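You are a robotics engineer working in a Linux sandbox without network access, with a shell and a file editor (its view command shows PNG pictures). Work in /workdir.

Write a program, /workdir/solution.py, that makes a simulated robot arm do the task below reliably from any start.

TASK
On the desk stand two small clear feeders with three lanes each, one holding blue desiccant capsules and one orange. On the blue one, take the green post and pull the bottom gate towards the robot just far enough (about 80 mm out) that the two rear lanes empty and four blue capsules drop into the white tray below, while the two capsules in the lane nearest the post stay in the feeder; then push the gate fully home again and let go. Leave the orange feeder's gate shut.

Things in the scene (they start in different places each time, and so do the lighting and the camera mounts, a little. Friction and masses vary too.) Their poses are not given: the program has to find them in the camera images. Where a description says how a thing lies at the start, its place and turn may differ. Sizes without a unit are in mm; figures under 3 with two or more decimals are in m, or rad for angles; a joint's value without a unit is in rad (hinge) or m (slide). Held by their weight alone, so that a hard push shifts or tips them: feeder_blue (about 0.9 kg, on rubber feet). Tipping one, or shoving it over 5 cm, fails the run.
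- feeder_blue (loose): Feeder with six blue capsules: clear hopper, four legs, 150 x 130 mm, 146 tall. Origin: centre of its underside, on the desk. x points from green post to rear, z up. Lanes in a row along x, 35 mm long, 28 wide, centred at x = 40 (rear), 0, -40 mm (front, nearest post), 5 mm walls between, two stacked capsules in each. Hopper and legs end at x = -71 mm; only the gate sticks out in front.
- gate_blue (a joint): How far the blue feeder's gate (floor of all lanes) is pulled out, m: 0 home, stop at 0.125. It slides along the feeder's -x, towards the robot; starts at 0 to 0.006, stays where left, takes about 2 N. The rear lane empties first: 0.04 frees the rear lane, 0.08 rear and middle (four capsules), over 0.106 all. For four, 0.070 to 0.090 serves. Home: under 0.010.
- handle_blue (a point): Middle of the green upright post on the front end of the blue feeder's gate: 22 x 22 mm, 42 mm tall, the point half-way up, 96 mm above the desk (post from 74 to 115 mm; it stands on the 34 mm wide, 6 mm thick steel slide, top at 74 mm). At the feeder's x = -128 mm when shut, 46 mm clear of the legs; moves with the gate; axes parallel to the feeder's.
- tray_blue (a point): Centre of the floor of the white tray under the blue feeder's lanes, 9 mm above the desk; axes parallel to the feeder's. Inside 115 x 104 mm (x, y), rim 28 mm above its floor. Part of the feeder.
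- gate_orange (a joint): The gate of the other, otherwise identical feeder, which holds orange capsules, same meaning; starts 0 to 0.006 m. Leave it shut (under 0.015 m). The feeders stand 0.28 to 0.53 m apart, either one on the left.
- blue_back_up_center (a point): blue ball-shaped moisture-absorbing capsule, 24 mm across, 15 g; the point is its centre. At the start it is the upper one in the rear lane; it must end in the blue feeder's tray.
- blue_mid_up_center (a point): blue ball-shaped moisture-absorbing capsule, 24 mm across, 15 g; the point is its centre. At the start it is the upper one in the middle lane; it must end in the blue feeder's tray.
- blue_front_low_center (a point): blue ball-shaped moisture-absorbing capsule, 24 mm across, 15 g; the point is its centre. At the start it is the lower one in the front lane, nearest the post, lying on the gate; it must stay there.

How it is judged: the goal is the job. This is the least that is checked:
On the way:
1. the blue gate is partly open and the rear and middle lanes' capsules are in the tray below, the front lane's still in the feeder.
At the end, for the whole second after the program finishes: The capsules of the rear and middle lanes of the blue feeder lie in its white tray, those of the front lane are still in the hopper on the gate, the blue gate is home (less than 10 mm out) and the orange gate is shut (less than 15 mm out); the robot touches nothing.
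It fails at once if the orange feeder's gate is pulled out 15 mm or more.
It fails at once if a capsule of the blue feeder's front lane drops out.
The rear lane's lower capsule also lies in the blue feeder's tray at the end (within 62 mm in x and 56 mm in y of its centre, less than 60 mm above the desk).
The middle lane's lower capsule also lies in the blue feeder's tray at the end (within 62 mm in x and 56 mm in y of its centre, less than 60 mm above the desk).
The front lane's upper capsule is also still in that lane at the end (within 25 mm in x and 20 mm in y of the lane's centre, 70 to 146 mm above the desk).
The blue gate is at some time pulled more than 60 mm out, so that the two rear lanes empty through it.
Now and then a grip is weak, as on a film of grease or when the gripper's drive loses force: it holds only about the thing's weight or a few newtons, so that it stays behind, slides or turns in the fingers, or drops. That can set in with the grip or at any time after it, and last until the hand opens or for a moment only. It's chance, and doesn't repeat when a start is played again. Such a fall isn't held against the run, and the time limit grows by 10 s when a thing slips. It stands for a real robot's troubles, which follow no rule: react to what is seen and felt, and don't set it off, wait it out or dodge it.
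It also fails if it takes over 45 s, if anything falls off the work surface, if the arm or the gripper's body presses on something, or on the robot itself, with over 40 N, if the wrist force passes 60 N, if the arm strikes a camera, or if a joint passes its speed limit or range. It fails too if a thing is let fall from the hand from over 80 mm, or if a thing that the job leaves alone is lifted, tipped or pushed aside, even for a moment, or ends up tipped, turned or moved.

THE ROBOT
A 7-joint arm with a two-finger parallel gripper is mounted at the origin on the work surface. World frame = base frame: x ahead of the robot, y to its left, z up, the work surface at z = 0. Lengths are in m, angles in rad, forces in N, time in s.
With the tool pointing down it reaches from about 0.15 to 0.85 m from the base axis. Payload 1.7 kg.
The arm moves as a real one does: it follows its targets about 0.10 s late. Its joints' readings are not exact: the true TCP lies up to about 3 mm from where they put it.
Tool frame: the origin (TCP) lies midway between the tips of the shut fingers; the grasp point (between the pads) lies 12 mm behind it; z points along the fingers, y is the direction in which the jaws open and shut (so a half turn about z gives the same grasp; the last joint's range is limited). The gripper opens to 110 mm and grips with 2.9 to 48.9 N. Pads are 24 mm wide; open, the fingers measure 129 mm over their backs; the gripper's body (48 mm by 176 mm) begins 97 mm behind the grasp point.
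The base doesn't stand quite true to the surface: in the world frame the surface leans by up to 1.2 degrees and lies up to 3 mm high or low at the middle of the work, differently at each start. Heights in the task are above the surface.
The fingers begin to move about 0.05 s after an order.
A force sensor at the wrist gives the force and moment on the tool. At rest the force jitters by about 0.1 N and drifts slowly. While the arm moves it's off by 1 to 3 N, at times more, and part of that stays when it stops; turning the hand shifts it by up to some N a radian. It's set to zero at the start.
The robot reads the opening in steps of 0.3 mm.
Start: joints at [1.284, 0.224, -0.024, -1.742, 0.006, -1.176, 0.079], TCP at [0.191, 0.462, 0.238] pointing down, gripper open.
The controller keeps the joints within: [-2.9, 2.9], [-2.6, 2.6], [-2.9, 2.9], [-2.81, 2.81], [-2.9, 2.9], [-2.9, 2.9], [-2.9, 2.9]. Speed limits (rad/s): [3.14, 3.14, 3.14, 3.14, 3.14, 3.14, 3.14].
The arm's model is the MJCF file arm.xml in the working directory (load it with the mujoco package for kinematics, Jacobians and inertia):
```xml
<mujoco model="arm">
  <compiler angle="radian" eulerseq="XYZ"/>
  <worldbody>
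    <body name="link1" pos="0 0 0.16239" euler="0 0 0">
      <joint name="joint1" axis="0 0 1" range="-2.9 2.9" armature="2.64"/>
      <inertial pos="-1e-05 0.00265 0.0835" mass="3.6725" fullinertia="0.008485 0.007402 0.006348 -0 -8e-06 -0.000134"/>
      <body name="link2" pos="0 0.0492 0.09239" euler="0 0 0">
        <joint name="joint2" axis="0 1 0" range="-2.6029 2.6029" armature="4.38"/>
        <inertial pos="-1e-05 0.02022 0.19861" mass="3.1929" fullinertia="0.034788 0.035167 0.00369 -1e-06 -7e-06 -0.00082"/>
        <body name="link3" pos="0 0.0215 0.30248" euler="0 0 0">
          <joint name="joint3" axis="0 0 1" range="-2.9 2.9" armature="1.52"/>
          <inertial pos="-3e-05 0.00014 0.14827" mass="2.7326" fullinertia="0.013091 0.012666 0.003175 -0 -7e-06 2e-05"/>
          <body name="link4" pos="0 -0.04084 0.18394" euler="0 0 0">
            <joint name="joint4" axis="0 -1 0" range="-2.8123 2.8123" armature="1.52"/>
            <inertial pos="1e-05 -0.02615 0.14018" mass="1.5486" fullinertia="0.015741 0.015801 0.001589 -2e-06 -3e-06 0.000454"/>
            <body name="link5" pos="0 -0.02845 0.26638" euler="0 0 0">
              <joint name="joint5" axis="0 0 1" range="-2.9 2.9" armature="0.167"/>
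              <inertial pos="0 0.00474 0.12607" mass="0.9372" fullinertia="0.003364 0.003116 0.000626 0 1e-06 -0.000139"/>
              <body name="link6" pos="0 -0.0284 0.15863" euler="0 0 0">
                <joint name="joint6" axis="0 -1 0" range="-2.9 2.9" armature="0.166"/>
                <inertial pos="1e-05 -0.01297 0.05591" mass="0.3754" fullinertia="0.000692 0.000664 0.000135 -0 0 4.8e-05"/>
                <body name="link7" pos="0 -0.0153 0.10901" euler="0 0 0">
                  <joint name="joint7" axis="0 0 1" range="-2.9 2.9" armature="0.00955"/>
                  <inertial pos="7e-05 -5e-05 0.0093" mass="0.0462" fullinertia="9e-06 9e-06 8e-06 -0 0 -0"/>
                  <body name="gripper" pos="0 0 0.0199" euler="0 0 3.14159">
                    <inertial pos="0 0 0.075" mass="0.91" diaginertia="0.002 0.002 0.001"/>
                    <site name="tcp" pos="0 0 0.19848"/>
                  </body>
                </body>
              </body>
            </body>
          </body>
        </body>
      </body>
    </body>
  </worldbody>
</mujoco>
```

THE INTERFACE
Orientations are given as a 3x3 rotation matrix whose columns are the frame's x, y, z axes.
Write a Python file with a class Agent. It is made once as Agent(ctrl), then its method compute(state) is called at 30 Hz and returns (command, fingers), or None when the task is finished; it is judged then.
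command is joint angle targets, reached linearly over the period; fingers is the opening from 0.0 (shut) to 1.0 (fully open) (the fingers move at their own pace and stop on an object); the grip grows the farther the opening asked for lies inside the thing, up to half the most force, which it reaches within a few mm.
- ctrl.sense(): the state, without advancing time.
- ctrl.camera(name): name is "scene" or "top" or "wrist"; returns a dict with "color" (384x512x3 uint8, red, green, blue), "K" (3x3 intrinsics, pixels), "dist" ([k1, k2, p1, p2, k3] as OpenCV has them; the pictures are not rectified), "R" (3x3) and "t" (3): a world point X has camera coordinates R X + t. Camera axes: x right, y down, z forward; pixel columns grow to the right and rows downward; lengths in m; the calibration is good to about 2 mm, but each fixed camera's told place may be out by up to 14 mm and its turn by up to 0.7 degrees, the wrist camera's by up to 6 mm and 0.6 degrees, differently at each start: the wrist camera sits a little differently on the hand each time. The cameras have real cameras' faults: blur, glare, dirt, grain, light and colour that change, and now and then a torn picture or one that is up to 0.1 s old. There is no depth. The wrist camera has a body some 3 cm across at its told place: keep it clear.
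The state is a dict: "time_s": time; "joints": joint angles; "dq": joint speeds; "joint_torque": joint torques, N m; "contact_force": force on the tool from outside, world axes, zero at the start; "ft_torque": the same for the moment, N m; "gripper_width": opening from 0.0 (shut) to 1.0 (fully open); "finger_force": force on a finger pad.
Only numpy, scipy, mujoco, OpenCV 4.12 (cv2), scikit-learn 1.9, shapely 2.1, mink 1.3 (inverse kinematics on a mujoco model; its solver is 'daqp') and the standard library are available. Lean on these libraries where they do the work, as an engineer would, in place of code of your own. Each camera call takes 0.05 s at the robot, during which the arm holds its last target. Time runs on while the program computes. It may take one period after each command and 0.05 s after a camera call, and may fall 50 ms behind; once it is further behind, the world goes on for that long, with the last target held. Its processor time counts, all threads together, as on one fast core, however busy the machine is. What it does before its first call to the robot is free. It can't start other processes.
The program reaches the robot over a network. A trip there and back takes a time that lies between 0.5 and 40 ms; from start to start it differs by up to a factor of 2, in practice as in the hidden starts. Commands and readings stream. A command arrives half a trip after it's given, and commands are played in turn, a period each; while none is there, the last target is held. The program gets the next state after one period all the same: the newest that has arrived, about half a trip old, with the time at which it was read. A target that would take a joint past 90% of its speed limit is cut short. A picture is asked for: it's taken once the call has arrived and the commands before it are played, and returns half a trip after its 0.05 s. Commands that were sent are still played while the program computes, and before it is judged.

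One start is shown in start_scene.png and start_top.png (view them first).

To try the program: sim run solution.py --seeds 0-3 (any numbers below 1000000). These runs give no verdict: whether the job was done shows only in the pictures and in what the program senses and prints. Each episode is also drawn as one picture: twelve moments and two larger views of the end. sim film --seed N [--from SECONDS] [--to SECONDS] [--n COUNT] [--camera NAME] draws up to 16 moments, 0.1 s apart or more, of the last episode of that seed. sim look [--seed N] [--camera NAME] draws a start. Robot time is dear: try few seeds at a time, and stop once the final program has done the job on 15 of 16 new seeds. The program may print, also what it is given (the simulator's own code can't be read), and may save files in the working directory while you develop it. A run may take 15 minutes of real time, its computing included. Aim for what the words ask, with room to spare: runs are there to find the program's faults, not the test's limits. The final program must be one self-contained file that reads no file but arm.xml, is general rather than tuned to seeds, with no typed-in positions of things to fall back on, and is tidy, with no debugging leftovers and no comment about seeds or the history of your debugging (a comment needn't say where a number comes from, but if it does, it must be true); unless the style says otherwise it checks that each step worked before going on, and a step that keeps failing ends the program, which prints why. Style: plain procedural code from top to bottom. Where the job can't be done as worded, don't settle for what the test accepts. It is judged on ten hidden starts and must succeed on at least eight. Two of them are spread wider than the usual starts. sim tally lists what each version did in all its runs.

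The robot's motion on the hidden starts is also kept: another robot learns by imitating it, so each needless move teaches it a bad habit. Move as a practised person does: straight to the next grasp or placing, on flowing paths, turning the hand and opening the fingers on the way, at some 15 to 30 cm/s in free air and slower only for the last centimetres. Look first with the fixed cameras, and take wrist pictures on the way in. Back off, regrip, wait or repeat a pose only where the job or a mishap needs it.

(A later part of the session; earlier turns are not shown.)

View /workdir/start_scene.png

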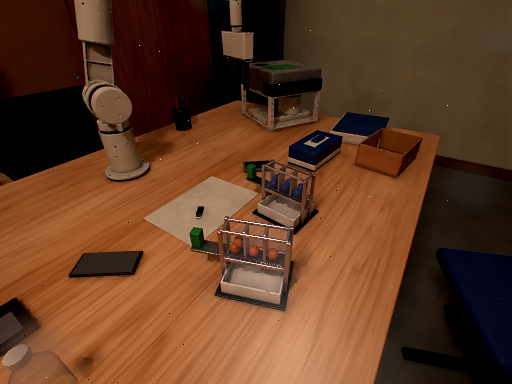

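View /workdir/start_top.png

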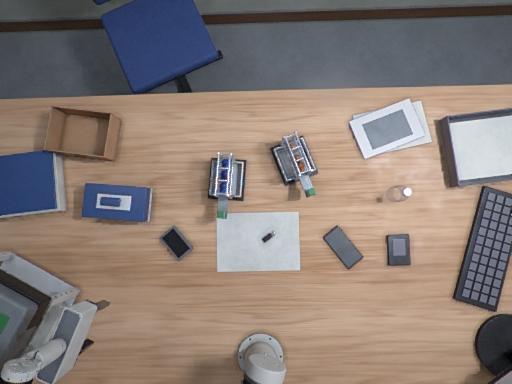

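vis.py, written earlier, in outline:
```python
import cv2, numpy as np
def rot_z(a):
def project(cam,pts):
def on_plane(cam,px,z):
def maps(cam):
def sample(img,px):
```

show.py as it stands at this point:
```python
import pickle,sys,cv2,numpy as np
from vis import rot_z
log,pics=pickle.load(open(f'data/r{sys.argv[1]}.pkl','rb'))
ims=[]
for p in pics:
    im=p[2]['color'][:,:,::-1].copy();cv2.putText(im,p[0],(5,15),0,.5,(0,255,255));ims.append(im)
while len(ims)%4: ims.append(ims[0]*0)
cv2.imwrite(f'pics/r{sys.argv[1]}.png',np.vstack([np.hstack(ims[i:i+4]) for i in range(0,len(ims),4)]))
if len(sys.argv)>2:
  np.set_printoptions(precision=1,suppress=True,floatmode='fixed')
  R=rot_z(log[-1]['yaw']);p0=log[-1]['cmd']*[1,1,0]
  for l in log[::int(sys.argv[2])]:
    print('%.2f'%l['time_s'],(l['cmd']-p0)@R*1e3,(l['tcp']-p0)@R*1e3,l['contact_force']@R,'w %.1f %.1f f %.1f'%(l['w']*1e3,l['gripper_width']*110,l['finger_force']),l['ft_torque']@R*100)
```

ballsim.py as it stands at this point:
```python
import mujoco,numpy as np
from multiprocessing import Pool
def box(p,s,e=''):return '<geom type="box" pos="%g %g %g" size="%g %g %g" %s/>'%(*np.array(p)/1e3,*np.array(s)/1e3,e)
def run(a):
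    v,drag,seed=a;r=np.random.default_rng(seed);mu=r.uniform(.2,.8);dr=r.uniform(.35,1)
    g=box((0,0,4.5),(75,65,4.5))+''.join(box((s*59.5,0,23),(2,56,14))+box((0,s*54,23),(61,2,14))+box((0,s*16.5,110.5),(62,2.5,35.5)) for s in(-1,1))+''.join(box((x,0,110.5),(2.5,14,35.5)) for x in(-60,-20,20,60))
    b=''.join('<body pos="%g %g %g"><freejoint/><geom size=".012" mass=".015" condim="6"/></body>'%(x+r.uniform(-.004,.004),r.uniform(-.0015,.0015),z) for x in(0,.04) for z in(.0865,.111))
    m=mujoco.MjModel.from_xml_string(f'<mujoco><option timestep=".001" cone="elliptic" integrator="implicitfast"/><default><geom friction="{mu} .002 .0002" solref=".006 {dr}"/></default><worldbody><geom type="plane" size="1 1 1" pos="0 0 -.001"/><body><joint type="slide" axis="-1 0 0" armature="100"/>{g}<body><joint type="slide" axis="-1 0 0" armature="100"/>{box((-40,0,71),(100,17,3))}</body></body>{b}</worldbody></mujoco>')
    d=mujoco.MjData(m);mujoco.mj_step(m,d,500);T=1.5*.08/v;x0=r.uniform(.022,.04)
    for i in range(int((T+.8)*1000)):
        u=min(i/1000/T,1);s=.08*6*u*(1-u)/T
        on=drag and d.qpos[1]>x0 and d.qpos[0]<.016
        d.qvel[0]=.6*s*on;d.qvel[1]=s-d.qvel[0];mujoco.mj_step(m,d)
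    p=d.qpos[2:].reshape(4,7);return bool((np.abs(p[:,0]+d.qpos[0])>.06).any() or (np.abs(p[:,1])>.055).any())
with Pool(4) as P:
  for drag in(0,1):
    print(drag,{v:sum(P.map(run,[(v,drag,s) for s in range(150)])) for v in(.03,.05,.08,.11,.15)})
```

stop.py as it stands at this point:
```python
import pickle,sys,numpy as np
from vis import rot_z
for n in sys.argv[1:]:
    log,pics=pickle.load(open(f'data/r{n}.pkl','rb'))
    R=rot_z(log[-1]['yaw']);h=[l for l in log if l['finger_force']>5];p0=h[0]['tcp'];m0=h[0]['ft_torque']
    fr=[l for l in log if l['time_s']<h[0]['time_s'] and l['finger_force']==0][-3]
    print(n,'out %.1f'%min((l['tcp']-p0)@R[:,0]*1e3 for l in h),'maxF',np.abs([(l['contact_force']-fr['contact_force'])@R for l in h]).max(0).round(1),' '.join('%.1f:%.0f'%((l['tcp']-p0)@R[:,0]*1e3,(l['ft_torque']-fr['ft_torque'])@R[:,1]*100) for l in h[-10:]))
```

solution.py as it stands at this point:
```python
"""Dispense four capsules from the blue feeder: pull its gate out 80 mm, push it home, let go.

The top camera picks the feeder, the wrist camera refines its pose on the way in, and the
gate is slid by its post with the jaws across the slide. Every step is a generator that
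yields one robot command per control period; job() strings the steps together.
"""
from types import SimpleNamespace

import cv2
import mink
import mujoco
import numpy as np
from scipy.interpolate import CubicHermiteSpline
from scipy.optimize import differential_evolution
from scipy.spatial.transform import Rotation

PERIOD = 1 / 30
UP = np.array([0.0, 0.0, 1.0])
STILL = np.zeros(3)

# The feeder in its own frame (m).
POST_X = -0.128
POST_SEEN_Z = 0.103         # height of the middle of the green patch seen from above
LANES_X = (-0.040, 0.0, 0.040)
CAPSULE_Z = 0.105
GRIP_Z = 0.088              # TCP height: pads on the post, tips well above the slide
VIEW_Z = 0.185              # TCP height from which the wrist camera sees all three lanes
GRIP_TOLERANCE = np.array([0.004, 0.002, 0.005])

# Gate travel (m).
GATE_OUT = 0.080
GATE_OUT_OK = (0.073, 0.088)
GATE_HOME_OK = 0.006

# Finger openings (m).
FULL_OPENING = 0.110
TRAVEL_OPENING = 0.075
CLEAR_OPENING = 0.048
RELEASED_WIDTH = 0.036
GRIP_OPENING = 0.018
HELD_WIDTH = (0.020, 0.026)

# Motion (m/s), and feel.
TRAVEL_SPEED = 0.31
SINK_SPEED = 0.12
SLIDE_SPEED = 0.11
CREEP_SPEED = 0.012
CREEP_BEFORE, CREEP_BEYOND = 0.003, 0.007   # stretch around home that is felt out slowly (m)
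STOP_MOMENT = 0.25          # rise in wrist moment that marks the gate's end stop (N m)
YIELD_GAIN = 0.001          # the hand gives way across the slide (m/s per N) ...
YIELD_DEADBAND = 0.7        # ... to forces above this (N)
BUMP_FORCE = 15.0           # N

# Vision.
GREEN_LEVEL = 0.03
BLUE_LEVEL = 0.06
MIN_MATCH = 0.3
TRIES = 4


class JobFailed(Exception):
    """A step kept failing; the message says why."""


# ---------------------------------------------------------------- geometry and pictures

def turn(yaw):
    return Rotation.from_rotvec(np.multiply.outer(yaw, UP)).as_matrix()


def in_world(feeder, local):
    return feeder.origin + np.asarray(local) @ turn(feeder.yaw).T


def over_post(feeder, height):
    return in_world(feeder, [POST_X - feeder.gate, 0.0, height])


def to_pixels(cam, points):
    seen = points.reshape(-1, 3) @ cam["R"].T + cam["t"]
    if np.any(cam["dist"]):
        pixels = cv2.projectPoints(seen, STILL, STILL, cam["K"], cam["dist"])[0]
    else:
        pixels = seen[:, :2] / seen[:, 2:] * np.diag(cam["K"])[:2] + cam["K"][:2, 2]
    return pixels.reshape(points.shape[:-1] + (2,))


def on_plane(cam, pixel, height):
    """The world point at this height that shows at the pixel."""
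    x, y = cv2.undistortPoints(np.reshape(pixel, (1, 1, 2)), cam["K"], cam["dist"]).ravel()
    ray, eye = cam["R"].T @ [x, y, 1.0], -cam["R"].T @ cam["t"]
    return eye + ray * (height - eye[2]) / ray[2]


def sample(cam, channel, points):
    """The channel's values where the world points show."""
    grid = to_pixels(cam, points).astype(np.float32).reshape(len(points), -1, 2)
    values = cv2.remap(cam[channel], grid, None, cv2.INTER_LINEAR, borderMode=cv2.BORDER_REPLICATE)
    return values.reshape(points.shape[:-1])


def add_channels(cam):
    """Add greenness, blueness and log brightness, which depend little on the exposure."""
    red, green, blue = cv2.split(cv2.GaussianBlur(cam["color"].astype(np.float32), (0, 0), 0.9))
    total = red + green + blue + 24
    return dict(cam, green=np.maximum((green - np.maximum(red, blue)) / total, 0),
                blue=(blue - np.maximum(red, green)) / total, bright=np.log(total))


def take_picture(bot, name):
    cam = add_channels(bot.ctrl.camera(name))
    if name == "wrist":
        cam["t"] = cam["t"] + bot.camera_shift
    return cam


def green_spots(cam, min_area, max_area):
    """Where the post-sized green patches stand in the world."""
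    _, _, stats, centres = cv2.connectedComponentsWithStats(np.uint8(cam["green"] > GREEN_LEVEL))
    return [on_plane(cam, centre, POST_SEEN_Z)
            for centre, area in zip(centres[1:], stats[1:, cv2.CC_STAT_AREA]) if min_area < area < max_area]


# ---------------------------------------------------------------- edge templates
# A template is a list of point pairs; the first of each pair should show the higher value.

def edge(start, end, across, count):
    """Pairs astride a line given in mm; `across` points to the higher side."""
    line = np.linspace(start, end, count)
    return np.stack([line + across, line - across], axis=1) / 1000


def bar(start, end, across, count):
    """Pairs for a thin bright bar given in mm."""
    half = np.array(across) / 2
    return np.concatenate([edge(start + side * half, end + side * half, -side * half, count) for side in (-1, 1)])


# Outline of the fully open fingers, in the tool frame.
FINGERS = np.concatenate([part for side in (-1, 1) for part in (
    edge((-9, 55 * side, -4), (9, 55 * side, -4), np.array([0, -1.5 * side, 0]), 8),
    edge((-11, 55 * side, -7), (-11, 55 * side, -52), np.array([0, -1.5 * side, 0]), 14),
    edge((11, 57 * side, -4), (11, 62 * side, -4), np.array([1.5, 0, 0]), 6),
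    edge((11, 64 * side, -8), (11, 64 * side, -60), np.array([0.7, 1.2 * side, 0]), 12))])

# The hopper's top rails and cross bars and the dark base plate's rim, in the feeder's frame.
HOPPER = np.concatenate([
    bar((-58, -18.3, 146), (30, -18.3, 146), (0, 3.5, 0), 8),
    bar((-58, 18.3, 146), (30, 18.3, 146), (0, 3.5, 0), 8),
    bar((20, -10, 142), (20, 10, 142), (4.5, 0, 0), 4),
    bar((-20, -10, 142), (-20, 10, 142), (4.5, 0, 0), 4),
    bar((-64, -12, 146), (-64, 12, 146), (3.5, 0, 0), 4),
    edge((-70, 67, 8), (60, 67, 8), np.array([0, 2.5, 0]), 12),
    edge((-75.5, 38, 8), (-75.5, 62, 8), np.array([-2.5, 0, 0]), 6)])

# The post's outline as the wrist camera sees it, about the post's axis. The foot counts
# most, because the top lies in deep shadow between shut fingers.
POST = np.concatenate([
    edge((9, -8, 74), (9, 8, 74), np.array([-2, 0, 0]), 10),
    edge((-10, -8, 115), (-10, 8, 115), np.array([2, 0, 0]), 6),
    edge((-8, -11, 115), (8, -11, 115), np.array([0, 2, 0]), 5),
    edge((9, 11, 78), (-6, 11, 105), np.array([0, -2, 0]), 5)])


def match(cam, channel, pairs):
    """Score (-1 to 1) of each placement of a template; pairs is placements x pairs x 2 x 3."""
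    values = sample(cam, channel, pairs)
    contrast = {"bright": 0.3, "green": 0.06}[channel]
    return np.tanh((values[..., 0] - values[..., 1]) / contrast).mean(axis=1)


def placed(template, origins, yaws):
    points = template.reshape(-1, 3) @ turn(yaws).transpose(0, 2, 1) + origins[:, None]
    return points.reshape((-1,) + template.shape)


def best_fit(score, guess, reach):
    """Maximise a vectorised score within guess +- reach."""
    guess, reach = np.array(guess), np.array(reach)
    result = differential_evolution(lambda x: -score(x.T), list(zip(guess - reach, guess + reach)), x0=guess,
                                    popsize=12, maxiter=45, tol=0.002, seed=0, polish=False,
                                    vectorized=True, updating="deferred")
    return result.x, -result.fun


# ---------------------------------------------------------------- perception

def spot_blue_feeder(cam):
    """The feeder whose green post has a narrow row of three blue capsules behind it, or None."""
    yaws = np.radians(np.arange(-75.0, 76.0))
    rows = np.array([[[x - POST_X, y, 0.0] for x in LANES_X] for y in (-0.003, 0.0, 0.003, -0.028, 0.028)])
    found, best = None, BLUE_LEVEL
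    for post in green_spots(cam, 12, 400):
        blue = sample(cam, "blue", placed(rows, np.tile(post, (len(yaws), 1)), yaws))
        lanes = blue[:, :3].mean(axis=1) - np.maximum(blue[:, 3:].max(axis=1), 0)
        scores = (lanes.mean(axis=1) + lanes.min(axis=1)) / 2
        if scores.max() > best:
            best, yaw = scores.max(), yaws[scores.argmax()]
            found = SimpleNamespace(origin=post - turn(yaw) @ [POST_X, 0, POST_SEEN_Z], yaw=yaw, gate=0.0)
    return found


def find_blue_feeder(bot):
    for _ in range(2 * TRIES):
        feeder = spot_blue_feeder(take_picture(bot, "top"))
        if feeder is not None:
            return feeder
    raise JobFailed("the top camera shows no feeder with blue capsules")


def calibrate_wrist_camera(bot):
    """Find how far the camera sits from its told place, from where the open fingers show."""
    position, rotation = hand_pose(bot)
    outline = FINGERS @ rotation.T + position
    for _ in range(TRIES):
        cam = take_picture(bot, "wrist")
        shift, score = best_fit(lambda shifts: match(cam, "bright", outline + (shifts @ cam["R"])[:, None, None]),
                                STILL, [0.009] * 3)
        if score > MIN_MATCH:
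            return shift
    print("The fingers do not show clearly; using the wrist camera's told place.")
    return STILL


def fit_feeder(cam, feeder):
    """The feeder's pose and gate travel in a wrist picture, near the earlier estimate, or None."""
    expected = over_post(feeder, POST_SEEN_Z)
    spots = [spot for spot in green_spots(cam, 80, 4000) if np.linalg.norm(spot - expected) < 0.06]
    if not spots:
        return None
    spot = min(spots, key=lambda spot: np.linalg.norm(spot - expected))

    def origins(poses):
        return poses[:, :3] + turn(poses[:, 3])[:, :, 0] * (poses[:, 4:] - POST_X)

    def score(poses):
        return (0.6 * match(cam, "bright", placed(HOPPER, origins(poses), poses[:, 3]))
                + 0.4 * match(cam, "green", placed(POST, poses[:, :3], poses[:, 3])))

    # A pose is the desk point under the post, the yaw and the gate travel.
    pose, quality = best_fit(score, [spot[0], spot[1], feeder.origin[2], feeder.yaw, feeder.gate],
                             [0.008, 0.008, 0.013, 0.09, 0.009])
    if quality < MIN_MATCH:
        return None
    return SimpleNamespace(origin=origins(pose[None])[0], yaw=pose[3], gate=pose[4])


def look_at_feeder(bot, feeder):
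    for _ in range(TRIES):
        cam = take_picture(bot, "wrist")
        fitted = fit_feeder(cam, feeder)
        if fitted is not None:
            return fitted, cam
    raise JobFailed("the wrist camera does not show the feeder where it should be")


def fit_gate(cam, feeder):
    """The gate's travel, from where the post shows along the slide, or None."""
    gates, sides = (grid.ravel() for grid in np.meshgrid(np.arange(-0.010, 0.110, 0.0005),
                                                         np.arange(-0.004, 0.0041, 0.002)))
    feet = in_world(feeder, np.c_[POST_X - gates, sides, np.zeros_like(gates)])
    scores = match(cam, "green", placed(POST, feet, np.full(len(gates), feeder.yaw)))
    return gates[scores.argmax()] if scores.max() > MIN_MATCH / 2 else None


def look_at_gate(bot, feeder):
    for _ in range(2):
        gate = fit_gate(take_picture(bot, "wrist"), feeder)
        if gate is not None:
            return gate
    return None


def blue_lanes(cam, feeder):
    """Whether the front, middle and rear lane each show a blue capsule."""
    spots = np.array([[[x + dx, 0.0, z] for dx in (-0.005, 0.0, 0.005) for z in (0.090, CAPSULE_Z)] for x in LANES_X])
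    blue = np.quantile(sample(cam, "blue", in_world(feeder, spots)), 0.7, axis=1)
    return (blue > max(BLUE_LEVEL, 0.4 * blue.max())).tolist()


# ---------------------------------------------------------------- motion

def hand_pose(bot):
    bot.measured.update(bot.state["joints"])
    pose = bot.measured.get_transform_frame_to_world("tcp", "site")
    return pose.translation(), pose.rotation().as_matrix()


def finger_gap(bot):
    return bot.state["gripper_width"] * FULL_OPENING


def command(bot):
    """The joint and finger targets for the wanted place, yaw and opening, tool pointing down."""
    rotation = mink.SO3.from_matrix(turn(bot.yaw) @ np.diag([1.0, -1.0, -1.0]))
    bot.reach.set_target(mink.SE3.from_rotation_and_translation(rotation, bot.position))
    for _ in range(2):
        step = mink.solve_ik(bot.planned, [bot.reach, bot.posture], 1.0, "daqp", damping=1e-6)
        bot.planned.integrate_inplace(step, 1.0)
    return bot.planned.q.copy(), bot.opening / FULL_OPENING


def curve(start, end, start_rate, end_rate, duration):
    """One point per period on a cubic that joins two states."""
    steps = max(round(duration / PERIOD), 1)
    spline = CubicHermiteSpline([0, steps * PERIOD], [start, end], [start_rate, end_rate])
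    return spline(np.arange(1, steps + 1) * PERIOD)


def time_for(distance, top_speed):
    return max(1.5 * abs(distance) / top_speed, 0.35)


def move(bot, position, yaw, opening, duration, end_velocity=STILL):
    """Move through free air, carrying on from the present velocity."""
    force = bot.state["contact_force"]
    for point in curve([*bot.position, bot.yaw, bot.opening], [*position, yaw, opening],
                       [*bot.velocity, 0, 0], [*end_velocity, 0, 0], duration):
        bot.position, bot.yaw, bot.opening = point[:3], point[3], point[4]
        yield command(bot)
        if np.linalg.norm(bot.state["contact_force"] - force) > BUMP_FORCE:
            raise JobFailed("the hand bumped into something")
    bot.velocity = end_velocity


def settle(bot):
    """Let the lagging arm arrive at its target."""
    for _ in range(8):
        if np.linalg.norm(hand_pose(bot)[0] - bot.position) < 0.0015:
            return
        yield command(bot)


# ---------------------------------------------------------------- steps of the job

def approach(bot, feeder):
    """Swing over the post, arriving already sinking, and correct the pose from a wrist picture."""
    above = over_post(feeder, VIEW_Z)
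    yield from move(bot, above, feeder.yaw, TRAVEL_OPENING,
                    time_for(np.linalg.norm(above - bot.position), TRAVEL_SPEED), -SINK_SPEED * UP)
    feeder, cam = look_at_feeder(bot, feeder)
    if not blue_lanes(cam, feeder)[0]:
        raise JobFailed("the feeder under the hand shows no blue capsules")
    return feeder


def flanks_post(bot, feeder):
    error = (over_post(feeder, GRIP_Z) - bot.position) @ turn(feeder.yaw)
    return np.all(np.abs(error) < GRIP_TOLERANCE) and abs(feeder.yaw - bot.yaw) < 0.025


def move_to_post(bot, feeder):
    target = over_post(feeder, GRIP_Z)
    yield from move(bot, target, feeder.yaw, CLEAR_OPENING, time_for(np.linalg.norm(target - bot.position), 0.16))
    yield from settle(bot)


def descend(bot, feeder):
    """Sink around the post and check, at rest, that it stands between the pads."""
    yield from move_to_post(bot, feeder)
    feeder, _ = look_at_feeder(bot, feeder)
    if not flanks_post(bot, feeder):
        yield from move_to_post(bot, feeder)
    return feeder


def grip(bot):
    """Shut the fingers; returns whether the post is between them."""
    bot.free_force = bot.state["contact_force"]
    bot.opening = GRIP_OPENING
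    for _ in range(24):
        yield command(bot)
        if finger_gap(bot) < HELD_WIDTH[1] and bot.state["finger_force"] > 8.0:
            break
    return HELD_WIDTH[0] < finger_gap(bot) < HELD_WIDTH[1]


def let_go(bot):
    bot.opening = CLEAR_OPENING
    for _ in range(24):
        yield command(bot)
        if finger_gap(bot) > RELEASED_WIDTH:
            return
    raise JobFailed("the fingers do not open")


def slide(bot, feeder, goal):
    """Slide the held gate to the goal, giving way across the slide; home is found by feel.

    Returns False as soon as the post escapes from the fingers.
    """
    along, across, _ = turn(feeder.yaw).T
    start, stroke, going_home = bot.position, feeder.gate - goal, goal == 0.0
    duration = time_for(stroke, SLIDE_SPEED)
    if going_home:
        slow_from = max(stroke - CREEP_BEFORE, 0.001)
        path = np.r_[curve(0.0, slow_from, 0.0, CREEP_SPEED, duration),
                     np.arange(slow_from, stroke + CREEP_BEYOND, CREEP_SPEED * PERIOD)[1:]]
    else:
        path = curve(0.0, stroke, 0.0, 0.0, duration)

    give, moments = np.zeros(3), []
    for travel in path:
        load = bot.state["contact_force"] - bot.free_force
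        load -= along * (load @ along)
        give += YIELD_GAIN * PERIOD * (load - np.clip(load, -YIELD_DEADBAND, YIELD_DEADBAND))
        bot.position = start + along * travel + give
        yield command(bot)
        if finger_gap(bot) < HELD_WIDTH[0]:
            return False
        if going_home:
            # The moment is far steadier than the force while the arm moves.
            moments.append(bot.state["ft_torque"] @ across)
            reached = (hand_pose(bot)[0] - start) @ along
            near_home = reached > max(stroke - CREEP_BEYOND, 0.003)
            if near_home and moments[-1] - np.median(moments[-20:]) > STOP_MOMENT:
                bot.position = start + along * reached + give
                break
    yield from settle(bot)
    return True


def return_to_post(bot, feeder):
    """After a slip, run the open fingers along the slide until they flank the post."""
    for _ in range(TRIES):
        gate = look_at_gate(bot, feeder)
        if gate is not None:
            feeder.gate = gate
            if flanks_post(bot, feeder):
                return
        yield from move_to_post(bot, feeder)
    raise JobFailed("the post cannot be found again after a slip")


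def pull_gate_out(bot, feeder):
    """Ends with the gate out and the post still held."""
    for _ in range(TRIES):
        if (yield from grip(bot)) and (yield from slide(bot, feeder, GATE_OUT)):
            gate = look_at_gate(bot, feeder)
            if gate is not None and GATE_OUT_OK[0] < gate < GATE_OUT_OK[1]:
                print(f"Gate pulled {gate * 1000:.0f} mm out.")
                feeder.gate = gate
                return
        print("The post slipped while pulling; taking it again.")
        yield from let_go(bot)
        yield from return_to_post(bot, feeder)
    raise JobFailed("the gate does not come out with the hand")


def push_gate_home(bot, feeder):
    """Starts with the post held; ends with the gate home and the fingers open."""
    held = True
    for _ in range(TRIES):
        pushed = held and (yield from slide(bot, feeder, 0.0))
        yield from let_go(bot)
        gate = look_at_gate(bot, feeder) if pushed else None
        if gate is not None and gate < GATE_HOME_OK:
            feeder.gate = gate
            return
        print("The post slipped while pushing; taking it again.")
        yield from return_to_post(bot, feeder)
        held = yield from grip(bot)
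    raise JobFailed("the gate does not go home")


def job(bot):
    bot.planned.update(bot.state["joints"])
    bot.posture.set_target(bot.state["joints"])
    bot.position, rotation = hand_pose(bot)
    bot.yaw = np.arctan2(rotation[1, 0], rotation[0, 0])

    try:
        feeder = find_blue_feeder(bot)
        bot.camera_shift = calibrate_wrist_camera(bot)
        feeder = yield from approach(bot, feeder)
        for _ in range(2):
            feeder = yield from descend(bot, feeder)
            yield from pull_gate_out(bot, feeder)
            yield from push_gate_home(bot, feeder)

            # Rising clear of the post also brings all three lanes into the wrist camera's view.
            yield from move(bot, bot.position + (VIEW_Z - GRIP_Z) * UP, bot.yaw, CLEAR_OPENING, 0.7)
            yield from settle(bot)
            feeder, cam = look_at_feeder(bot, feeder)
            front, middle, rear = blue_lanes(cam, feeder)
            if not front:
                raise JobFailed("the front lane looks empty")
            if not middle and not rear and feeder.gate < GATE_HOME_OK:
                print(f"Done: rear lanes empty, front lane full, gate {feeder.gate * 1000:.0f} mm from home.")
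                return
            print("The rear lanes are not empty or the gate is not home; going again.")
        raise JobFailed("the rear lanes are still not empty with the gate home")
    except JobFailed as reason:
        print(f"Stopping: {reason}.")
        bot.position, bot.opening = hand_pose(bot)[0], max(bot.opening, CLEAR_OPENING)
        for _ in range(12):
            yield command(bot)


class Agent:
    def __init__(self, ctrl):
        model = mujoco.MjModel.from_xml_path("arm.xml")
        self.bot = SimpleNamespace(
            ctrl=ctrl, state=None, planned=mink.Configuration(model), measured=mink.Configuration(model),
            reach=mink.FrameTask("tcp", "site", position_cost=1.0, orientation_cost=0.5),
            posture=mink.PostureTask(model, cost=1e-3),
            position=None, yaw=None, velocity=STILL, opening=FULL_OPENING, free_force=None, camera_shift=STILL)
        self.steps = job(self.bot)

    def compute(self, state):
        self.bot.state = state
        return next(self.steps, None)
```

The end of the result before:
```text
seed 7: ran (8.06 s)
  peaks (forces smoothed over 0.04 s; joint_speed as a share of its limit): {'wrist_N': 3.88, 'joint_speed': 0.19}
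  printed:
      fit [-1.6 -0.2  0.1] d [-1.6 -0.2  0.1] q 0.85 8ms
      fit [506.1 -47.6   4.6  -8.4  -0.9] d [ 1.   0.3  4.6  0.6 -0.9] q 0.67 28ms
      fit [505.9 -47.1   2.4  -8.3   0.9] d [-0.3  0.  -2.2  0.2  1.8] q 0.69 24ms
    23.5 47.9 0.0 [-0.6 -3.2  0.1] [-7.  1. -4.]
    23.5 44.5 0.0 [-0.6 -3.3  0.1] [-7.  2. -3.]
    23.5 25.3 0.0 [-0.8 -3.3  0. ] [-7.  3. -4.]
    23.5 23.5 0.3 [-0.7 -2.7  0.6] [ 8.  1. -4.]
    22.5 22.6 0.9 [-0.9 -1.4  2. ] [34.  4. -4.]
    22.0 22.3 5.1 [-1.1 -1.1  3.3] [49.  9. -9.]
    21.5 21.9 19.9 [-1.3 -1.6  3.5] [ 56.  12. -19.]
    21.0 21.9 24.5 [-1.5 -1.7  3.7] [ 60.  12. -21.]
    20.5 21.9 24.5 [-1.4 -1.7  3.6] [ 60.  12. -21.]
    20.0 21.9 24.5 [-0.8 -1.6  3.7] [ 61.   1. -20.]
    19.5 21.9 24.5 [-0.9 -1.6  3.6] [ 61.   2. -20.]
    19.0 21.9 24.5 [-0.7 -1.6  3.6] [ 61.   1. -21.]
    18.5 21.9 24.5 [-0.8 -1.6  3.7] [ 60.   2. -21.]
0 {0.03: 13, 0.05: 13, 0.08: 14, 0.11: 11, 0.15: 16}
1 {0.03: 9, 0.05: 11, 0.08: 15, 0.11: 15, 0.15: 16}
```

```bash
cd /workdir; python3 - <<'E'
s=open('ballsim.py').read()
s=s[:s.index('with Pool')]
s=s.replace("v,drag,seed=a;r=np.random.default_rng(seed);mu=r.uniform(.2,.8);dr=r.uniform(.35,1)","v,drag,seed,mu,dr,tc,roll=a;r=np.random.default_rng(seed)")
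s=s.replace('.002 .0002" solref=".006','.002 {roll}" solref="{tc}')
s=s.replace("return bool((np.abs(p[:,0]+d.qpos[0])>.06).any() or (np.abs(p[:,1])>.055).any())","return ((np.abs(p[:,0]+d.qpos[0])>.06)|(np.abs(p[:,1])>.055)).astype(int)")
s+='''with Pool(4) as P:
  for mu in(.3,.6,1.):
   for dr,tc in((1,.005),(1,.02),(.5,.006),(.3,.01)):
    for roll in(.0001,.001):
     print(mu,dr,tc,roll,*['%s'%sum(P.map(run,[(v,drag,s,mu,dr,tc,roll) for s in range(40)])) for drag,v in((0,.04),(0,.11),(0,.2),(0,.3),(1,.11))],flush=True)
'''
open('ballsim2.py','w').write(s)
E
OMP_NUM_THREADS=1 python3 ballsim2.py
```

```text
0.3 1 0.005 0.0001 [0 0 0 0] [0 0 0 0] [0 0 0 0] [0 0 0 0] [0 0 0 0]
0.3 1 0.005 0.001 [0 0 0 0] [0 0 0 0] [0 0 0 0] [0 0 0 0] [0 0 0 0]
0.3 1 0.02 0.0001 [0 0 0 0] [0 0 0 0] [0 0 0 0] [0 0 0 0] [0 0 0 0]
0.3 1 0.02 0.001 [0 0 0 0] [0 0 0 0] [0 0 0 0] [0 0 0 0] [0 0 0 0]
0.3 0.5 0.006 0.0001 [ 0  0  0 16] [ 0  0  0 15] [0 0 0 2] [0 0 0 3] [0 0 0 9]
0.3 0.5 0.006 0.001 [0 0 0 1] [ 0  0  0 35] [ 0  0  0 13] [ 0  0  0 14] [0 0 0 5]
0.3 0.3 0.01 0.0001 [ 0  0  0 11] [ 0  0  0 17] [0 2 0 7] [0 0 0 7] [0 0 0 7]
0.3 0.3 0.01 0.001 [0 0 0 0] [ 0  0  0 25] [ 0  0  0 20] [ 0  5  0 18] [0 0 0 5]
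0.6 1 0.005 0.0001 [0 0 0 0] [0 0 0 0] [0 0 0 0] [0 0 0 0] [0 0 0 0]
0.6 1 0.005 0.001 [0 0 0 0] [0 0 0 0] [0 0 0 0] [0 0 0 0] [0 0 0 0]
0.6 1 0.02 0.0001 [0 0 0 0] [0 0 0 0] [0 0 0 0] [0 0 0 0] [0 0 0 0]
0.6 1 0.02 0.001 [0 0 0 0] [0 0 0 0] [0 0 0 0] [0 0 0 0] [0 0 0 0]
0.6 0.5 0.006 0.0001 [0 0 0 1] [0 0 0 1] [ 0  0  0 10] [ 0  0  0 13] [ 0  0  0 10]
0.6 0.5 0.006 0.001 [ 0  0  0 35] [ 0  0  0 15] [ 0  0  0 16] [ 0  0  0 19] [ 0  0  0 24]
0.6 0.3 0.01 0.0001 [0 3 0 7] [0 0 0 7] [ 0  2  0 18] [ 0  2  0 20] [ 0  0  0 15]
0.6 0.3 0.01 0.001 [ 0  0  0 30] [ 0  2  0 20] [ 0  5  0 26] [ 0  4  0 21] [ 0  0  0 19]
1.0 1 0.005 0.0001 [0 0 0 0] [0 0 0 0] [0 0 0 0] [0 0 0 0] [0 0 0 0]
1.0 1 0.005 0.001 [0 0 0 0] [0 0 0 0] [0 0 0 0] [0 0 0 0] [0 0 0 0]
1.0 1 0.02 0.0001 [0 0 0 0] [0 0 0 0] [0 0 0 0] [0 0 0 0] [0 0 0 0]
1.0 1 0.02 0.001 [0 0 0 0] [0 0 0 0] [0 0 0 0] [0 0 0 0] [0 0 0 0]
1.0 0.5 0.006 0.0001 [0 0 0 1] [0 0 0 5] [0 0 0 2] [0 0 0 5] [ 0  0  0 14]
1.0 0.5 0.006 0.001 [0 0 0 7] [0 0 0 6] [0 0 0 3] [0 0 0 2] [ 0  0  0 13]
1.0 0.3 0.01 0.0001 [0 9 0 3] [0 3 0 3] [0 4 0 3] [0 5 0 8] [ 0  0  0 16]
1.0 0.3 0.01 0.001 [0 4 0 4] [0 3 0 8] [ 0  5  0 20] [ 0  0  0 11] [ 0  0  0 15]
```

```bash
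cd /workdir; python3 - <<'E'
s=open('solution.py').read()
def rep(a,b):
    global s
    assert a in s,a
    s=s.replace(a,b)
rep("GRIP_OPENING = 0.018\nHELD_WIDTH = (0.020, 0.026)\n","POST_WIDTH = 0.022\n")
rep('''YIELD_GAIN = 0.001          # the hand gives way across the slide (m/s per N) ...
YIELD_DEADBAND = 0.7        # ... to forces above this (N)
''','''YIELD_GAIN = 0.0012         # the hand gives way across the slide (m/s per N) ...
YIELD_DEADBAND = 0.5        # ... to forces above this (N)
LEAN_FORCE = 1.5            # leaning on the post keeps the feeder's feet gripping the desk (N)
GRIP_FORCE = 7.0            # light, so that the post can pivot and the hand cannot lever the feeder up (N)
GRIP_GAIN = 4e-6            # m of opening per period and N
EMPTY_FORCE = 0.5           # pad force below which the fingers hold nothing (N)
''')
rep("SLIDE_SPEED = 0.11","SLIDE_SPEED = 0.10")
a=s.index("def grip(");b=s.index("def let_go(")
s=s[:a]+'''def regulate_grip(bot):
    excess = min(bot.state["finger_force"] - GRIP_FORCE, GRIP_FORCE)
    bot.opening = np.clip(bot.opening + GRIP_GAIN * excess, POST_WIDTH - 0.002, POST_WIDTH + 0.002)


def grip(bot):
    """Shut the fingers lightly; returns whether the post is between them."""
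    bot.free_force = bot.state["contact_force"]
    bot.opening = POST_WIDTH - 0.0001
    for _ in range(30):
        yield command(bot)
        if finger_gap(bot) < POST_WIDTH + 0.002:
            if bot.state["finger_force"] > GRIP_FORCE / 2:
                return True
            regulate_grip(bot)
    return bot.state["finger_force"] > EMPTY_FORCE and abs(finger_gap(bot) - POST_WIDTH) < 0.002


'''+s[b:]
rep("give, moments = np.zeros(3), []","give, moments, pad_forces = np.zeros(3), [], []")
rep('load = bot.state["contact_force"] - bot.free_force','load = bot.state["contact_force"] - bot.free_force - LEAN_FORCE * UP')
rep('''        yield command(bot)
        if finger_gap(bot) < HELD_WIDTH[0]:
''','''        regulate_grip(bot)
        yield command(bot)
        pad_forces.append(bot.state["finger_force"])
        if max(pad_forces[-3:]) < EMPTY_FORCE:
''')
rep('''        feeder = spot_blue_feeder(take_picture(bot, "top"))
        if feeder is not None:
            return feeder
''','''        cam = take_picture(bot, "top")
        feeder = spot_blue_feeder(cam)
        if feeder is not None:
            return feeder, cam
''')
rep("feeder = find_blue_feeder(bot)","feeder, overview = find_blue_feeder(bot)")
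rep('''# ---------------------------------------------------------------- motion
''','''def capsule_spilled(before, after, feeder):
    """Whether a capsule-sized blue patch has appeared on the desk, between two top pictures."""
    was_blue = cv2.dilate(np.uint8(before["blue"] > BLUE_LEVEL / 2), np.ones((7, 7)))
    _, _, stats, centres = cv2.connectedComponentsWithStats(np.uint8(after["blue"] > 1.5 * BLUE_LEVEL) & (1 - was_blue))
    for centre, area in zip(centres[1:], stats[1:, cv2.CC_STAT_AREA]):
        x, y, _ = (on_plane(after, centre, 0.02) - feeder.origin) @ turn(feeder.yaw)
        if 12 < area < 80 and 0.08 < max(abs(x), abs(y)) < 0.25:
            return True
    return False


# ---------------------------------------------------------------- motion
''')
rep('''                raise JobFailed("the front lane looks empty")
''','''                raise JobFailed("the front lane looks empty")
            if capsule_spilled(overview, take_picture(bot, "top"), seen_from_top):
                raise JobFailed("a capsule has bounced out of the tray")
''')
rep("feeder, overview = find_blue_feeder(bot)","seen_from_top, overview = find_blue_feeder(bot)")
rep("approach(bot, feeder)\n        for","approach(bot, seen_from_top)\n        for")
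open('solution.py','w').write(s)
E
cat > stop.py <<'E'
import pickle,sys,numpy as np
from vis import rot_z
for n in sys.argv[1:]:
    log,pics=pickle.load(open(f'data/r{n}.pkl','rb'))
    R=rot_z(log[-1]['yaw']);h=[l for l in log if l['finger_force']>1.5];p0=h[0]['tcp']
    fr=[l for l in log if l['time_s']<h[0]['time_s'] and l['finger_force']==0][-3]
    F=np.array([(l['contact_force']-fr['contact_force'])@R for l in h]);x=np.array([(l['tcp']-p0)@R[:,0]*1e3 for l in h]);k=x.argmin()
    Fs=np.array([F[i:i+3].mean(0) for i in range(len(F)-2)]);g=[l['finger_force'] for l in h[5:]]
    print(n,'out %.1f'%x[k],'pull y',Fs[:k,1].min().round(1),Fs[:k,1].max().round(1),'z',Fs[:k,2].min().round(1),Fs[:k,2].max().round(1),'push z',Fs[k:,2].min().round(1),Fs[k:,2].max().round(1),'grip %.1f-%.1f'%(min(g),max(g)),' '.join('%.1f:%.0f'%((l['tcp']-p0)@R[:,0]*1e3,(l['ft_torque']-fr['ft_torque'])@R[:,1]*100) for l in h[-7:]))
E
echo old; python3 stop.py $(grep -oP 'log \K\d+' out.txt)
cat solution.py wrap.txt > dev.py; sim run dev.py --seeds 7-7 | tee out.txt;  sim run dev.py --seeds 12-14 | tee -a out.txt; python3 stop.py $(grep -oP 'log \K\d+' out.txt);python3 show.py $(grep -oP 'log \K\d+' out.txt|head -1) 2 | sed -n '60,120p'
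```

```text
old
4284696 out -78.1 pull y -1.2 1.9 z -0.2 3.0 push z -3.2 2.1 grip 24.4-24.4 0.2:31 0.6:32 1.0:32 1.4:49 1.4:76 1.4:108 1.4:131
4285354 out -78.0 pull y -0.9 1.9 z -3.4 2.9 push z -2.3 1.2 grip 24.4-24.5 2.5:31 3.0:32 3.4:31 3.9:30 4.2:75 4.2:66 4.2:94
4284659 out -76.2 pull y -0.2 2.4 z 0.6 3.0 push z -3.7 2.3 grip 24.4-24.5 1.4:32 1.9:33 2.2:33 2.6:58 2.5:67 2.5:98 2.6:103
4289458 out -85.5 pull y -2.3 3.7 z -5.5 5.5 push z -1.7 2.5 grip 24.1-24.5 -6.9:37 -6.5:38 -6.0:37 -5.6:38 -5.5:73 -5.5:102 -5.5:122
4293627 out -76.7 pull y -0.4 1.8 z -2.4 3.3 push z -2.2 1.0 grip 2.7-24.5 0.0:30 0.4:31 0.6:51 0.7:62 0.9:65 1.3:62 1.7:22
4294372 out -77.4 pull y -3.6 3.0 z 0.1 3.1 push z -4.1 1.6 grip 24.4-24.5 0.7:37 1.0:37 1.4:38 1.8:54 1.8:69 1.8:90 1.8:107
4293867 out -76.1 pull y -0.5 1.3 z 0.2 3.2 push z -3.5 1.9 grip 24.4-24.5 2.6:34 3.0:33 3.4:33 3.8:34 4.0:82 4.0:96 4.0:104
4297133 out -75.5 pull y -0.3 1.1 z -4.4 2.2 push z -0.7 4.0 grip 4.3-24.5 0.5:26 0.8:26 1.1:51 1.1:58 1.2:73 1.4:85 1.5:57
seed 7: ran (10.47 s)
  peaks (forces smoothed over 0.04 s; joint_speed as a share of its limit): {'wrist_N': 6.65, 'joint_speed': 0.19}
  printed:
      fit [-1.6 -0.2  0.1] d [-1.6 -0.2  0.1] q 0.85 8ms
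      fit [506.1 -47.6   4.6  -8.4  -0.9] d [ 1.   0.3  4.6  0.6 -0.9] q 0.67 32ms
      fit [505.9 -47.1   2.4  -8.3   0.9] d [-0.3  0.  -2.2  0.2  1.8] q 0.69 28ms
      gate 79.0
    Gate pulled 79 mm out.
      gate 0.0
      fit [506.4 -47.7   3.5  -8.4  -1.4] d [ 0.4  0.3  1.1 -0.1 -1.4] q 0.67 28ms
    Done: rear lanes empty, front lane full, gate -1 mm from home.
    log 4595152
seed 7 drawn, picture: /workdir/pics/film_32_7.png
1 run
seed 12: ran (10.76 s)
  peaks (forces smoothed over 0.04 s; joint_speed as a share of its limit): {'wrist_N': 6.43, 'joint_speed': 0.2}
  printed:
      fit [-0.6 -1.7 -3.3] d [-0.6 -1.7 -3.3] q 0.90 8ms
      fit [ 505.2 -105.5    4.3  -11.2    2.2] d [ 0.4  0.4  4.3 -0.2  2.2] q 0.75 28ms
      fit [ 505.2 -106.2    2.3  -10.7    2.8] d [-1.5  0.6 -2.1  0.5  0.6] q 0.74 26ms
      gate 78.5
    Gate pulled 79 mm out.
      gate -1.0
      fit [ 508.3 -105.7    4.2  -11.3   -0.8] d [-0.2  0.6  1.9 -0.6  0.2] q 0.70 24ms
    Done: rear lanes empty, front lane full, gate -1 mm from home.
    log 4605314
seed 13: ran (11.06 s)
  peaks (forces smoothed over 0.04 s; joint_speed as a share of its limit): {'wrist_N': 6.14, 'joint_speed': 0.25}
  printed:
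      fit [ 3.  -0.4 -2.1] d [ 3.  -0.4 -2.1] q 0.90 8ms
      fit [ 483.5 -238.9   -2.5   -8.1    7.1] d [-2.4 -0.1 -2.5  1.9  7.1] q 0.65 32ms
      fit [ 483.1 -238.9   -3.3   -7.7    7.6] d [-4.4 -0.1 -0.9  0.4  0.5] q 0.68 28ms
      gate 80.5
    Gate pulled 81 mm out.
      gate 2.0
      fit [ 490.7 -239.2   -0.5   -8.1    0.1] d [-0.5  0.4  2.8 -0.4 -1.9] q 0.62 32ms
    Done: rear lanes empty, front lane full, gate 0 mm from home.
    log 4605372
seed 14: ran (11.52 s)
  peaks (forces smoothed over 0.04 s; joint_speed as a share of its limit): {'wrist_N': 8.4, 'joint_speed': 0.24}
  printed:
      fit [1.1 1.8 0. ] d [1.1 1.8 0. ] q 0.88 8ms
      fit [ 567.1 -204.1    1.9   12.5    3.9] d [-0.8  0.   1.9  0.5  3.9] q 0.77 28ms
      fit [ 567.3 -205.2    1.6   12.9    4.8] d [-1.4 -0.2 -0.3  0.4  0.9] q 0.80 24ms
      gate 79.0
    Gate pulled 79 mm out.
      gate 0.5
      fit [ 571.8 -203.4    3.3   12.6   -1. ] d [-0.   0.3  1.7 -0.3 -1.5] q 0.76 24ms
    Done: rear lanes empty, front lane full, gate -1 mm from home.
    log 4605821
seed 12 drawn, picture: /workdir/pics/film_35_12.png
seed 13 drawn, picture: /workdir/pics/film_35_13.png
seed 14 drawn, picture: /workdir/pics/film_35_14.png
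3 run
4595152 out -79.4 pull y 0.0 2.3 z -2.9 3.3 push z 0.1 3.5 grip 6.6-10.2 -0.6:35 -0.1:35 0.3:35 0.8:35 0.9:73 0.9:98 0.9:118
4605314 out -77.1 pull y -2.5 2.4 z -3.6 2.9 push z 0.2 4.8 grip 6.7-8.0 2.1:33 2.6:34 3.0:34 3.5:33 3.7:74 3.7:83 3.7:109
4605372 out -72.7 pull y 0.6 2.2 z -0.1 4.2 push z -1.3 3.1 grip 6.4-7.5 4.3:26 4.9:27 5.4:28 5.8:28 5.9:58 5.9:75 5.9:93
4605821 out -75.6 pull y -2.4 3.3 z -1.3 3.6 push z -0.7 7.0 grip 6.1-10.2 4.2:92 4.2:89 4.2:87 4.2:88 4.2:89 4.2:87 4.2:87
4.27 [-1.3  0.2 92.6] [-1.2  0.1 92.7] [-0.2 -3.3  0.1] w 21.9 47.9 f 0.0 [-6.9 -0.3 -2.6]
4.33 [-1.3  0.2 92.6] [-1.2  0.2 92.7] [-0.1 -3.4  0.1] w 21.9 44.5 f 0.0 [-7.6  0.9 -3.4]
4.40 [-1.3  0.2 92.6] [-1.2  0.1 92.7] [-0.1 -3.5 -0.0] w 21.9 35.5 f 0.0 [-7.3  0.4 -2.5]
4.47 [-1.3  0.2 92.6] [-1.2  0.1 92.7] [-0.1 -3.4  0.0] w 21.9 26.3 f 0.0 [-7.8  1.9 -3.1]
4.53 [-1.3  0.2 92.6] [-1.2  0.6 92.6] [-0.7 -0.8  1.2] w 21.9 22.9 f 1.1 [42.1  7.9 -3.4]
4.60 [-1.3  0.2 92.6] [-1.2  1.0 92.6] [-0.9 -1.2  2.8] w 21.8 22.3 f 3.5 [44.4 14.4 -7.3]
4.67 [-2.0  0.3 92.8] [-1.2  1.0 92.6] [-1.0 -1.5  3.2] w 21.8 21.9 f 9.2 [ 51.7  18.2 -13.2]
4.73 [-4.1  0.5 92.9] [-1.2  1.0 92.6] [-1.1 -1.1  3.3] w 21.9 21.9 f 10.2 [ 52.4  19.3 -14.4]
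4.80 [-7.2  0.6 93.1] [-1.2  1.0 92.6] [ 0.7 -1.9  2.8] w 21.9 21.9 f 10.0 [ 40.2 -19.6 -13.6]
4.87 [-11.4   0.6  93.1] [-2.0  1.1 92.6] [ 2.0 -3.3  1.0] w 21.9 21.9 f 9.4 [ 12.4 -40.7 -11.9]
4.93 [-16.3   0.6  93.1] [-5.1  1.1 92.5] [ 1.4 -3.3  0.7] w 21.9 22.3 f 8.7 [ 27.1 -39.9 -12.5]
5.00 [-21.9   0.7  93.1] [-9.3  1.2 92.5] [ 2.4 -1.6  0.8] w 21.9 22.3 f 8.3 [ 39.3 -42.6 -12.8]
5.07 [-28.0   0.9  93.0] [-14.3   1.3  92.5] [ 1.7 -1.0 -1.5] w 22.0 22.3 f 8.1 [ 47.7 -43.3 -13.8]
5.13 [-34.4   0.9  92.8] [-19.9   1.2  92.5] [ 2.1 -2.6 -2.5] w 22.0 22.3 f 7.6 [ 35.7 -42.6 -11.5]
5.20 [-41.0   1.0  92.6] [-26.0   1.2  92.5] [ 2.5 -2.5 -2.7] w 22.0 22.3 f 7.3 [ 35.3 -41.4  -9.0]
5.27 [-47.6   1.1  92.4] [-32.4   1.2  92.5] [ 2.8 -1.8 -1.8] w 22.0 22.3 f 7.1 [ 36.7 -36.9  -8.2]
5.33 [-54.0   1.1  92.2] [-38.8   1.3  92.4] [ 1.4 -2.3 -2.4] w 22.0 22.3 f 7.0 [ 37.2 -38.3  -7.6]
5.40 [-60.1   1.1  92.0] [-45.2   1.4  92.4] [ 2.6 -2.1 -2.2] w 22.0 22.3 f 6.9 [ 39.5 -36.6  -5.3]
5.47 [-65.7   1.3  91.8] [-51.6   1.4  92.3] [ 2.7 -1.0 -1.2] w 22.0 22.3 f 6.8 [ 43.5 -35.1  -4.3]
5.53 [-70.6   1.4  91.8] [-57.7   1.4  92.2] [ 1.5 -1.3  0.7] w 22.0 22.3 f 6.8 [ 44.9 -35.2  -4.1]
5.60 [-74.8   1.6  91.7] [-63.4   1.5  92.2] [ 2.2 -1.3 -1.2] w 22.0 22.3 f 6.8 [ 44.6 -33.0  -3.4]
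5.67 [-77.9   1.7  91.6] [-68.6   1.5  92.1] [ 2.2 -2.2 -0.6] w 22.0 22.3 f 6.8 [ 43.8 -30.5  -2.7]
5.73 [-80.0   1.8  91.6] [-73.1   1.6  92.0] [ 1.2 -1.6  0.6] w 22.0 22.3 f 6.9 [ 40.8 -26.4  -4.0]
5.80 [-80.7   1.9  91.6] [-76.7   1.7  91.9] [ 0.8 -2.1  0.2] w 22.0 22.3 f 6.9 [ 37.7 -27.5  -4.9]
5.87 [-80.7   1.9  91.6] [-79.2   1.7  91.8] [ 1.2 -1.9  1.4] w 22.0 22.3 f 7.0 [ 34.7 -29.3  -6.2]
6.02 [-80.1   2.0  91.6] [-80.6   1.8  91.7] [ 1.1 -2.4  0.8] w 22.0 22.3 f 7.0 [ 29.7 -17.8  -6.6]
6.08 [-78.3   2.1  91.6] [-80.6   1.8  91.7] [ 1.0 -2.4  0.6] w 22.0 22.3 f 7.0 [ 30.0 -17.2  -5.9]
6.15 [-75.4   2.1  91.6] [-80.6   1.8  91.7] [ 0.9 -2.0  1.3] w 22.0 22.3 f 7.0 [ 30.8 -12.2  -6.0]
6.22 [-71.7   2.3  91.7] [-80.5   1.5  91.7] [-2.5 -1.1  2.7] w 22.0 22.3 f 6.8 [51.9 42.7 -1.9]
6.28 [-67.2   2.5  91.8] [-78.3   1.4  91.8] [-2.9 -1.9  3.5] w 22.0 22.3 f 7.1 [46.5 44.0 -2.9]
6.35 [-62.1   2.5  92.0] [-74.3   1.4  91.9] [-2.0 -3.2  3.5] w 22.0 22.3 f 7.3 [16.8 43.6 -3.1]
6.42 [-56.6   2.6  92.2] [-69.7   1.4  92.0] [-2.2 -4.2  3.2] w 22.0 22.3 f 7.4 [-3.4 47.7 -3.3]
6.48 [-50.7   2.6  92.3] [-64.7   1.4  92.1] [-2.7 -4.1  3.4] w 22.0 22.3 f 7.3 [-12.5  47.0  -2.6]
6.55 [-44.6   2.6  92.4] [-59.2   1.3  92.1] [-2.5 -4.9  2.1] w 22.0 22.3 f 7.2 [-26.4  47.3  -3.0]
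6.62 [-38.4   2.5  92.5] [-53.3   1.3  92.2] [-1.1 -6.2  3.2] w 22.0 22.3 f 7.2 [-39.2  46.4  -3.9]
6.68 [-32.4   2.3  92.6] [-47.2   1.2  92.2] [-2.0 -6.0  1.8] w 22.0 22.3 f 7.2 [-45.5  46.4  -3.5]
6.75 [-26.5   2.1  92.6] [-41.0   1.3  92.3] [-2.9 -7.3  1.4] w 22.0 22.3 f 7.1 [-48.5  45.1  -5.8]
6.82 [-21.1   2.0  92.6] [-34.9   1.4  92.4] [-1.9 -6.9  1.4] w 22.0 22.3 f 7.2 [-52.2  43.0  -7.7]
6.88 [-16.2   1.7  92.6] [-28.9   1.4  92.4] [-1.9 -7.1  0.8] w 22.0 22.3 f 7.2 [-56.5  42.1 -10.0]
6.95 [-11.9   1.6  92.6] [-23.2   1.3  92.4] [-2.7 -6.4  1.2] w 22.0 22.3 f 7.2 [-59.1  41.5 -10.4]
7.02 [-8.5  1.4 92.6] [-18.1   1.2  92.5] [-2.4 -6.2  1.6] w 22.0 22.3 f 7.1 [-60.6  40.8 -10.7]
7.08 [-5.9  1.2 92.7] [-13.5   1.2  92.5] [-2.4 -7.0  1.4] w 22.0 22.3 f 7.0 [-64.2  39.5 -10.7]
7.15 [-4.5  1.0 92.7] [-9.8  1.1 92.5] [-2.2 -7.4  1.3] w 22.0 22.3 f 6.9 [-67.8  38.5  -9.6]
7.22 [-3.7  0.8 92.7] [-6.9  1.1 92.5] [-1.5 -6.8  1.0] w 22.0 22.3 f 6.8 [-67.2  36.7  -9.8]
7.28 [-2.9  0.6 92.7] [-5.1  1.0 92.6] [-1.3 -6.5  1.2] w 22.0 22.3 f 6.8 [-63.3  35.1  -9.4]
7.35 [-2.0  0.5 92.7] [-4.1  1.0 92.6] [-1.5 -5.8  0.5] w 22.0 22.3 f 6.7 [-56.9  35.0 -10.4]
7.42 [-1.2  0.3 92.7] [-3.4  1.0 92.6] [-2.2 -6.3  0.4] w 22.0 22.3 f 6.8 [-52.8  35.0 -12.0]
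7.48 [-0.4  0.2 92.7] [-2.6  0.9 92.6] [-1.7 -5.9 -0.0] w 22.0 22.3 f 6.8 [-50.5  36.5 -11.1]
7.55 [ 0.4  0.1 92.7] [-1.8  0.9 92.6] [-2.0 -6.0  0.1] w 22.0 22.3 f 6.8 [-44.5  35.2 -11.7]
7.62 [ 1.2  0.0 92.6] [-0.9  0.9 92.6] [-1.8 -5.0  0.1] w 22.0 22.3 f 6.8 [-38.7  35.3 -11.9]
7.68 [ 0.0  0.0 92.6] [-0.3  0.9 92.6] [-3.6 -4.7  1.8] w 48.0 22.3 f 6.8 [-29.6  73.6 -13.5]
7.75 [ 0.0  0.0 92.6] [-0.3  0.8 92.6] [-5.9 -3.9  4.4] w 48.0 22.3 f 6.6 [-14.5 118.6 -14.6]
7.82 [ 0.0  0.0 92.6] [ 0.9  0.9 92.6] [ 1.0 -2.8 -0.1] w 48.0 25.7 f 0.0 [-7.9 -5.6 -3.8]
7.88 [ 0.0  0.0 92.6] [ 1.3  0.9 92.6] [-0.4 -3.1  0.1] w 48.0 34.6 f 0.0 [-7.6 -0.2 -2.0]
8.04 [ 0.0  0.0 95.1] [ 1.3  0.7 92.6] [-0.1 -3.2 -0.0] w 48.0 47.3 f 0.0 [-6.6  1.2 -3.5]
8.11 [  0.0   0.0 101.8] [ 1.1  0.7 92.5] [-0.2 -3.2 -0.5] w 48.0 47.9 f 0.0 [-8.7  1.0 -4.0]
8.18 [  0.0   0.0 111.9] [ 0.2  0.7 93.4] [-0.6 -3.0 -1.4] w 48.0 47.9 f 0.0 [-6.2 -0.8 -4.0]
8.24 [  0.0   0.0 124.1] [-1.5  0.5 97.8] [-0.0 -3.8 -1.3] w 48.0 47.9 f 0.0 [-7.4  3.3 -3.6]
8.31 [  0.0   0.0 137.7] [ -1.5   0.2 106.6] [-0.2 -3.4 -1.5] w 48.0 47.9 f 0.0 [-7.7  1.6 -3.5]
8.38 [  0.0   0.0 151.5] [ -0.8   0.1 118.4] [-0.2 -3.4 -2.8] w 48.0 47.9 f 0.0 [-7.6  0.3 -3.3]
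8.44 [  0.0   0.0 164.5] [ -0.4   0.1 131.7] [-0.5 -1.7 -0.6] w 48.0 47.9 f 0.0 [-7.6  0.7 -3.7]
```

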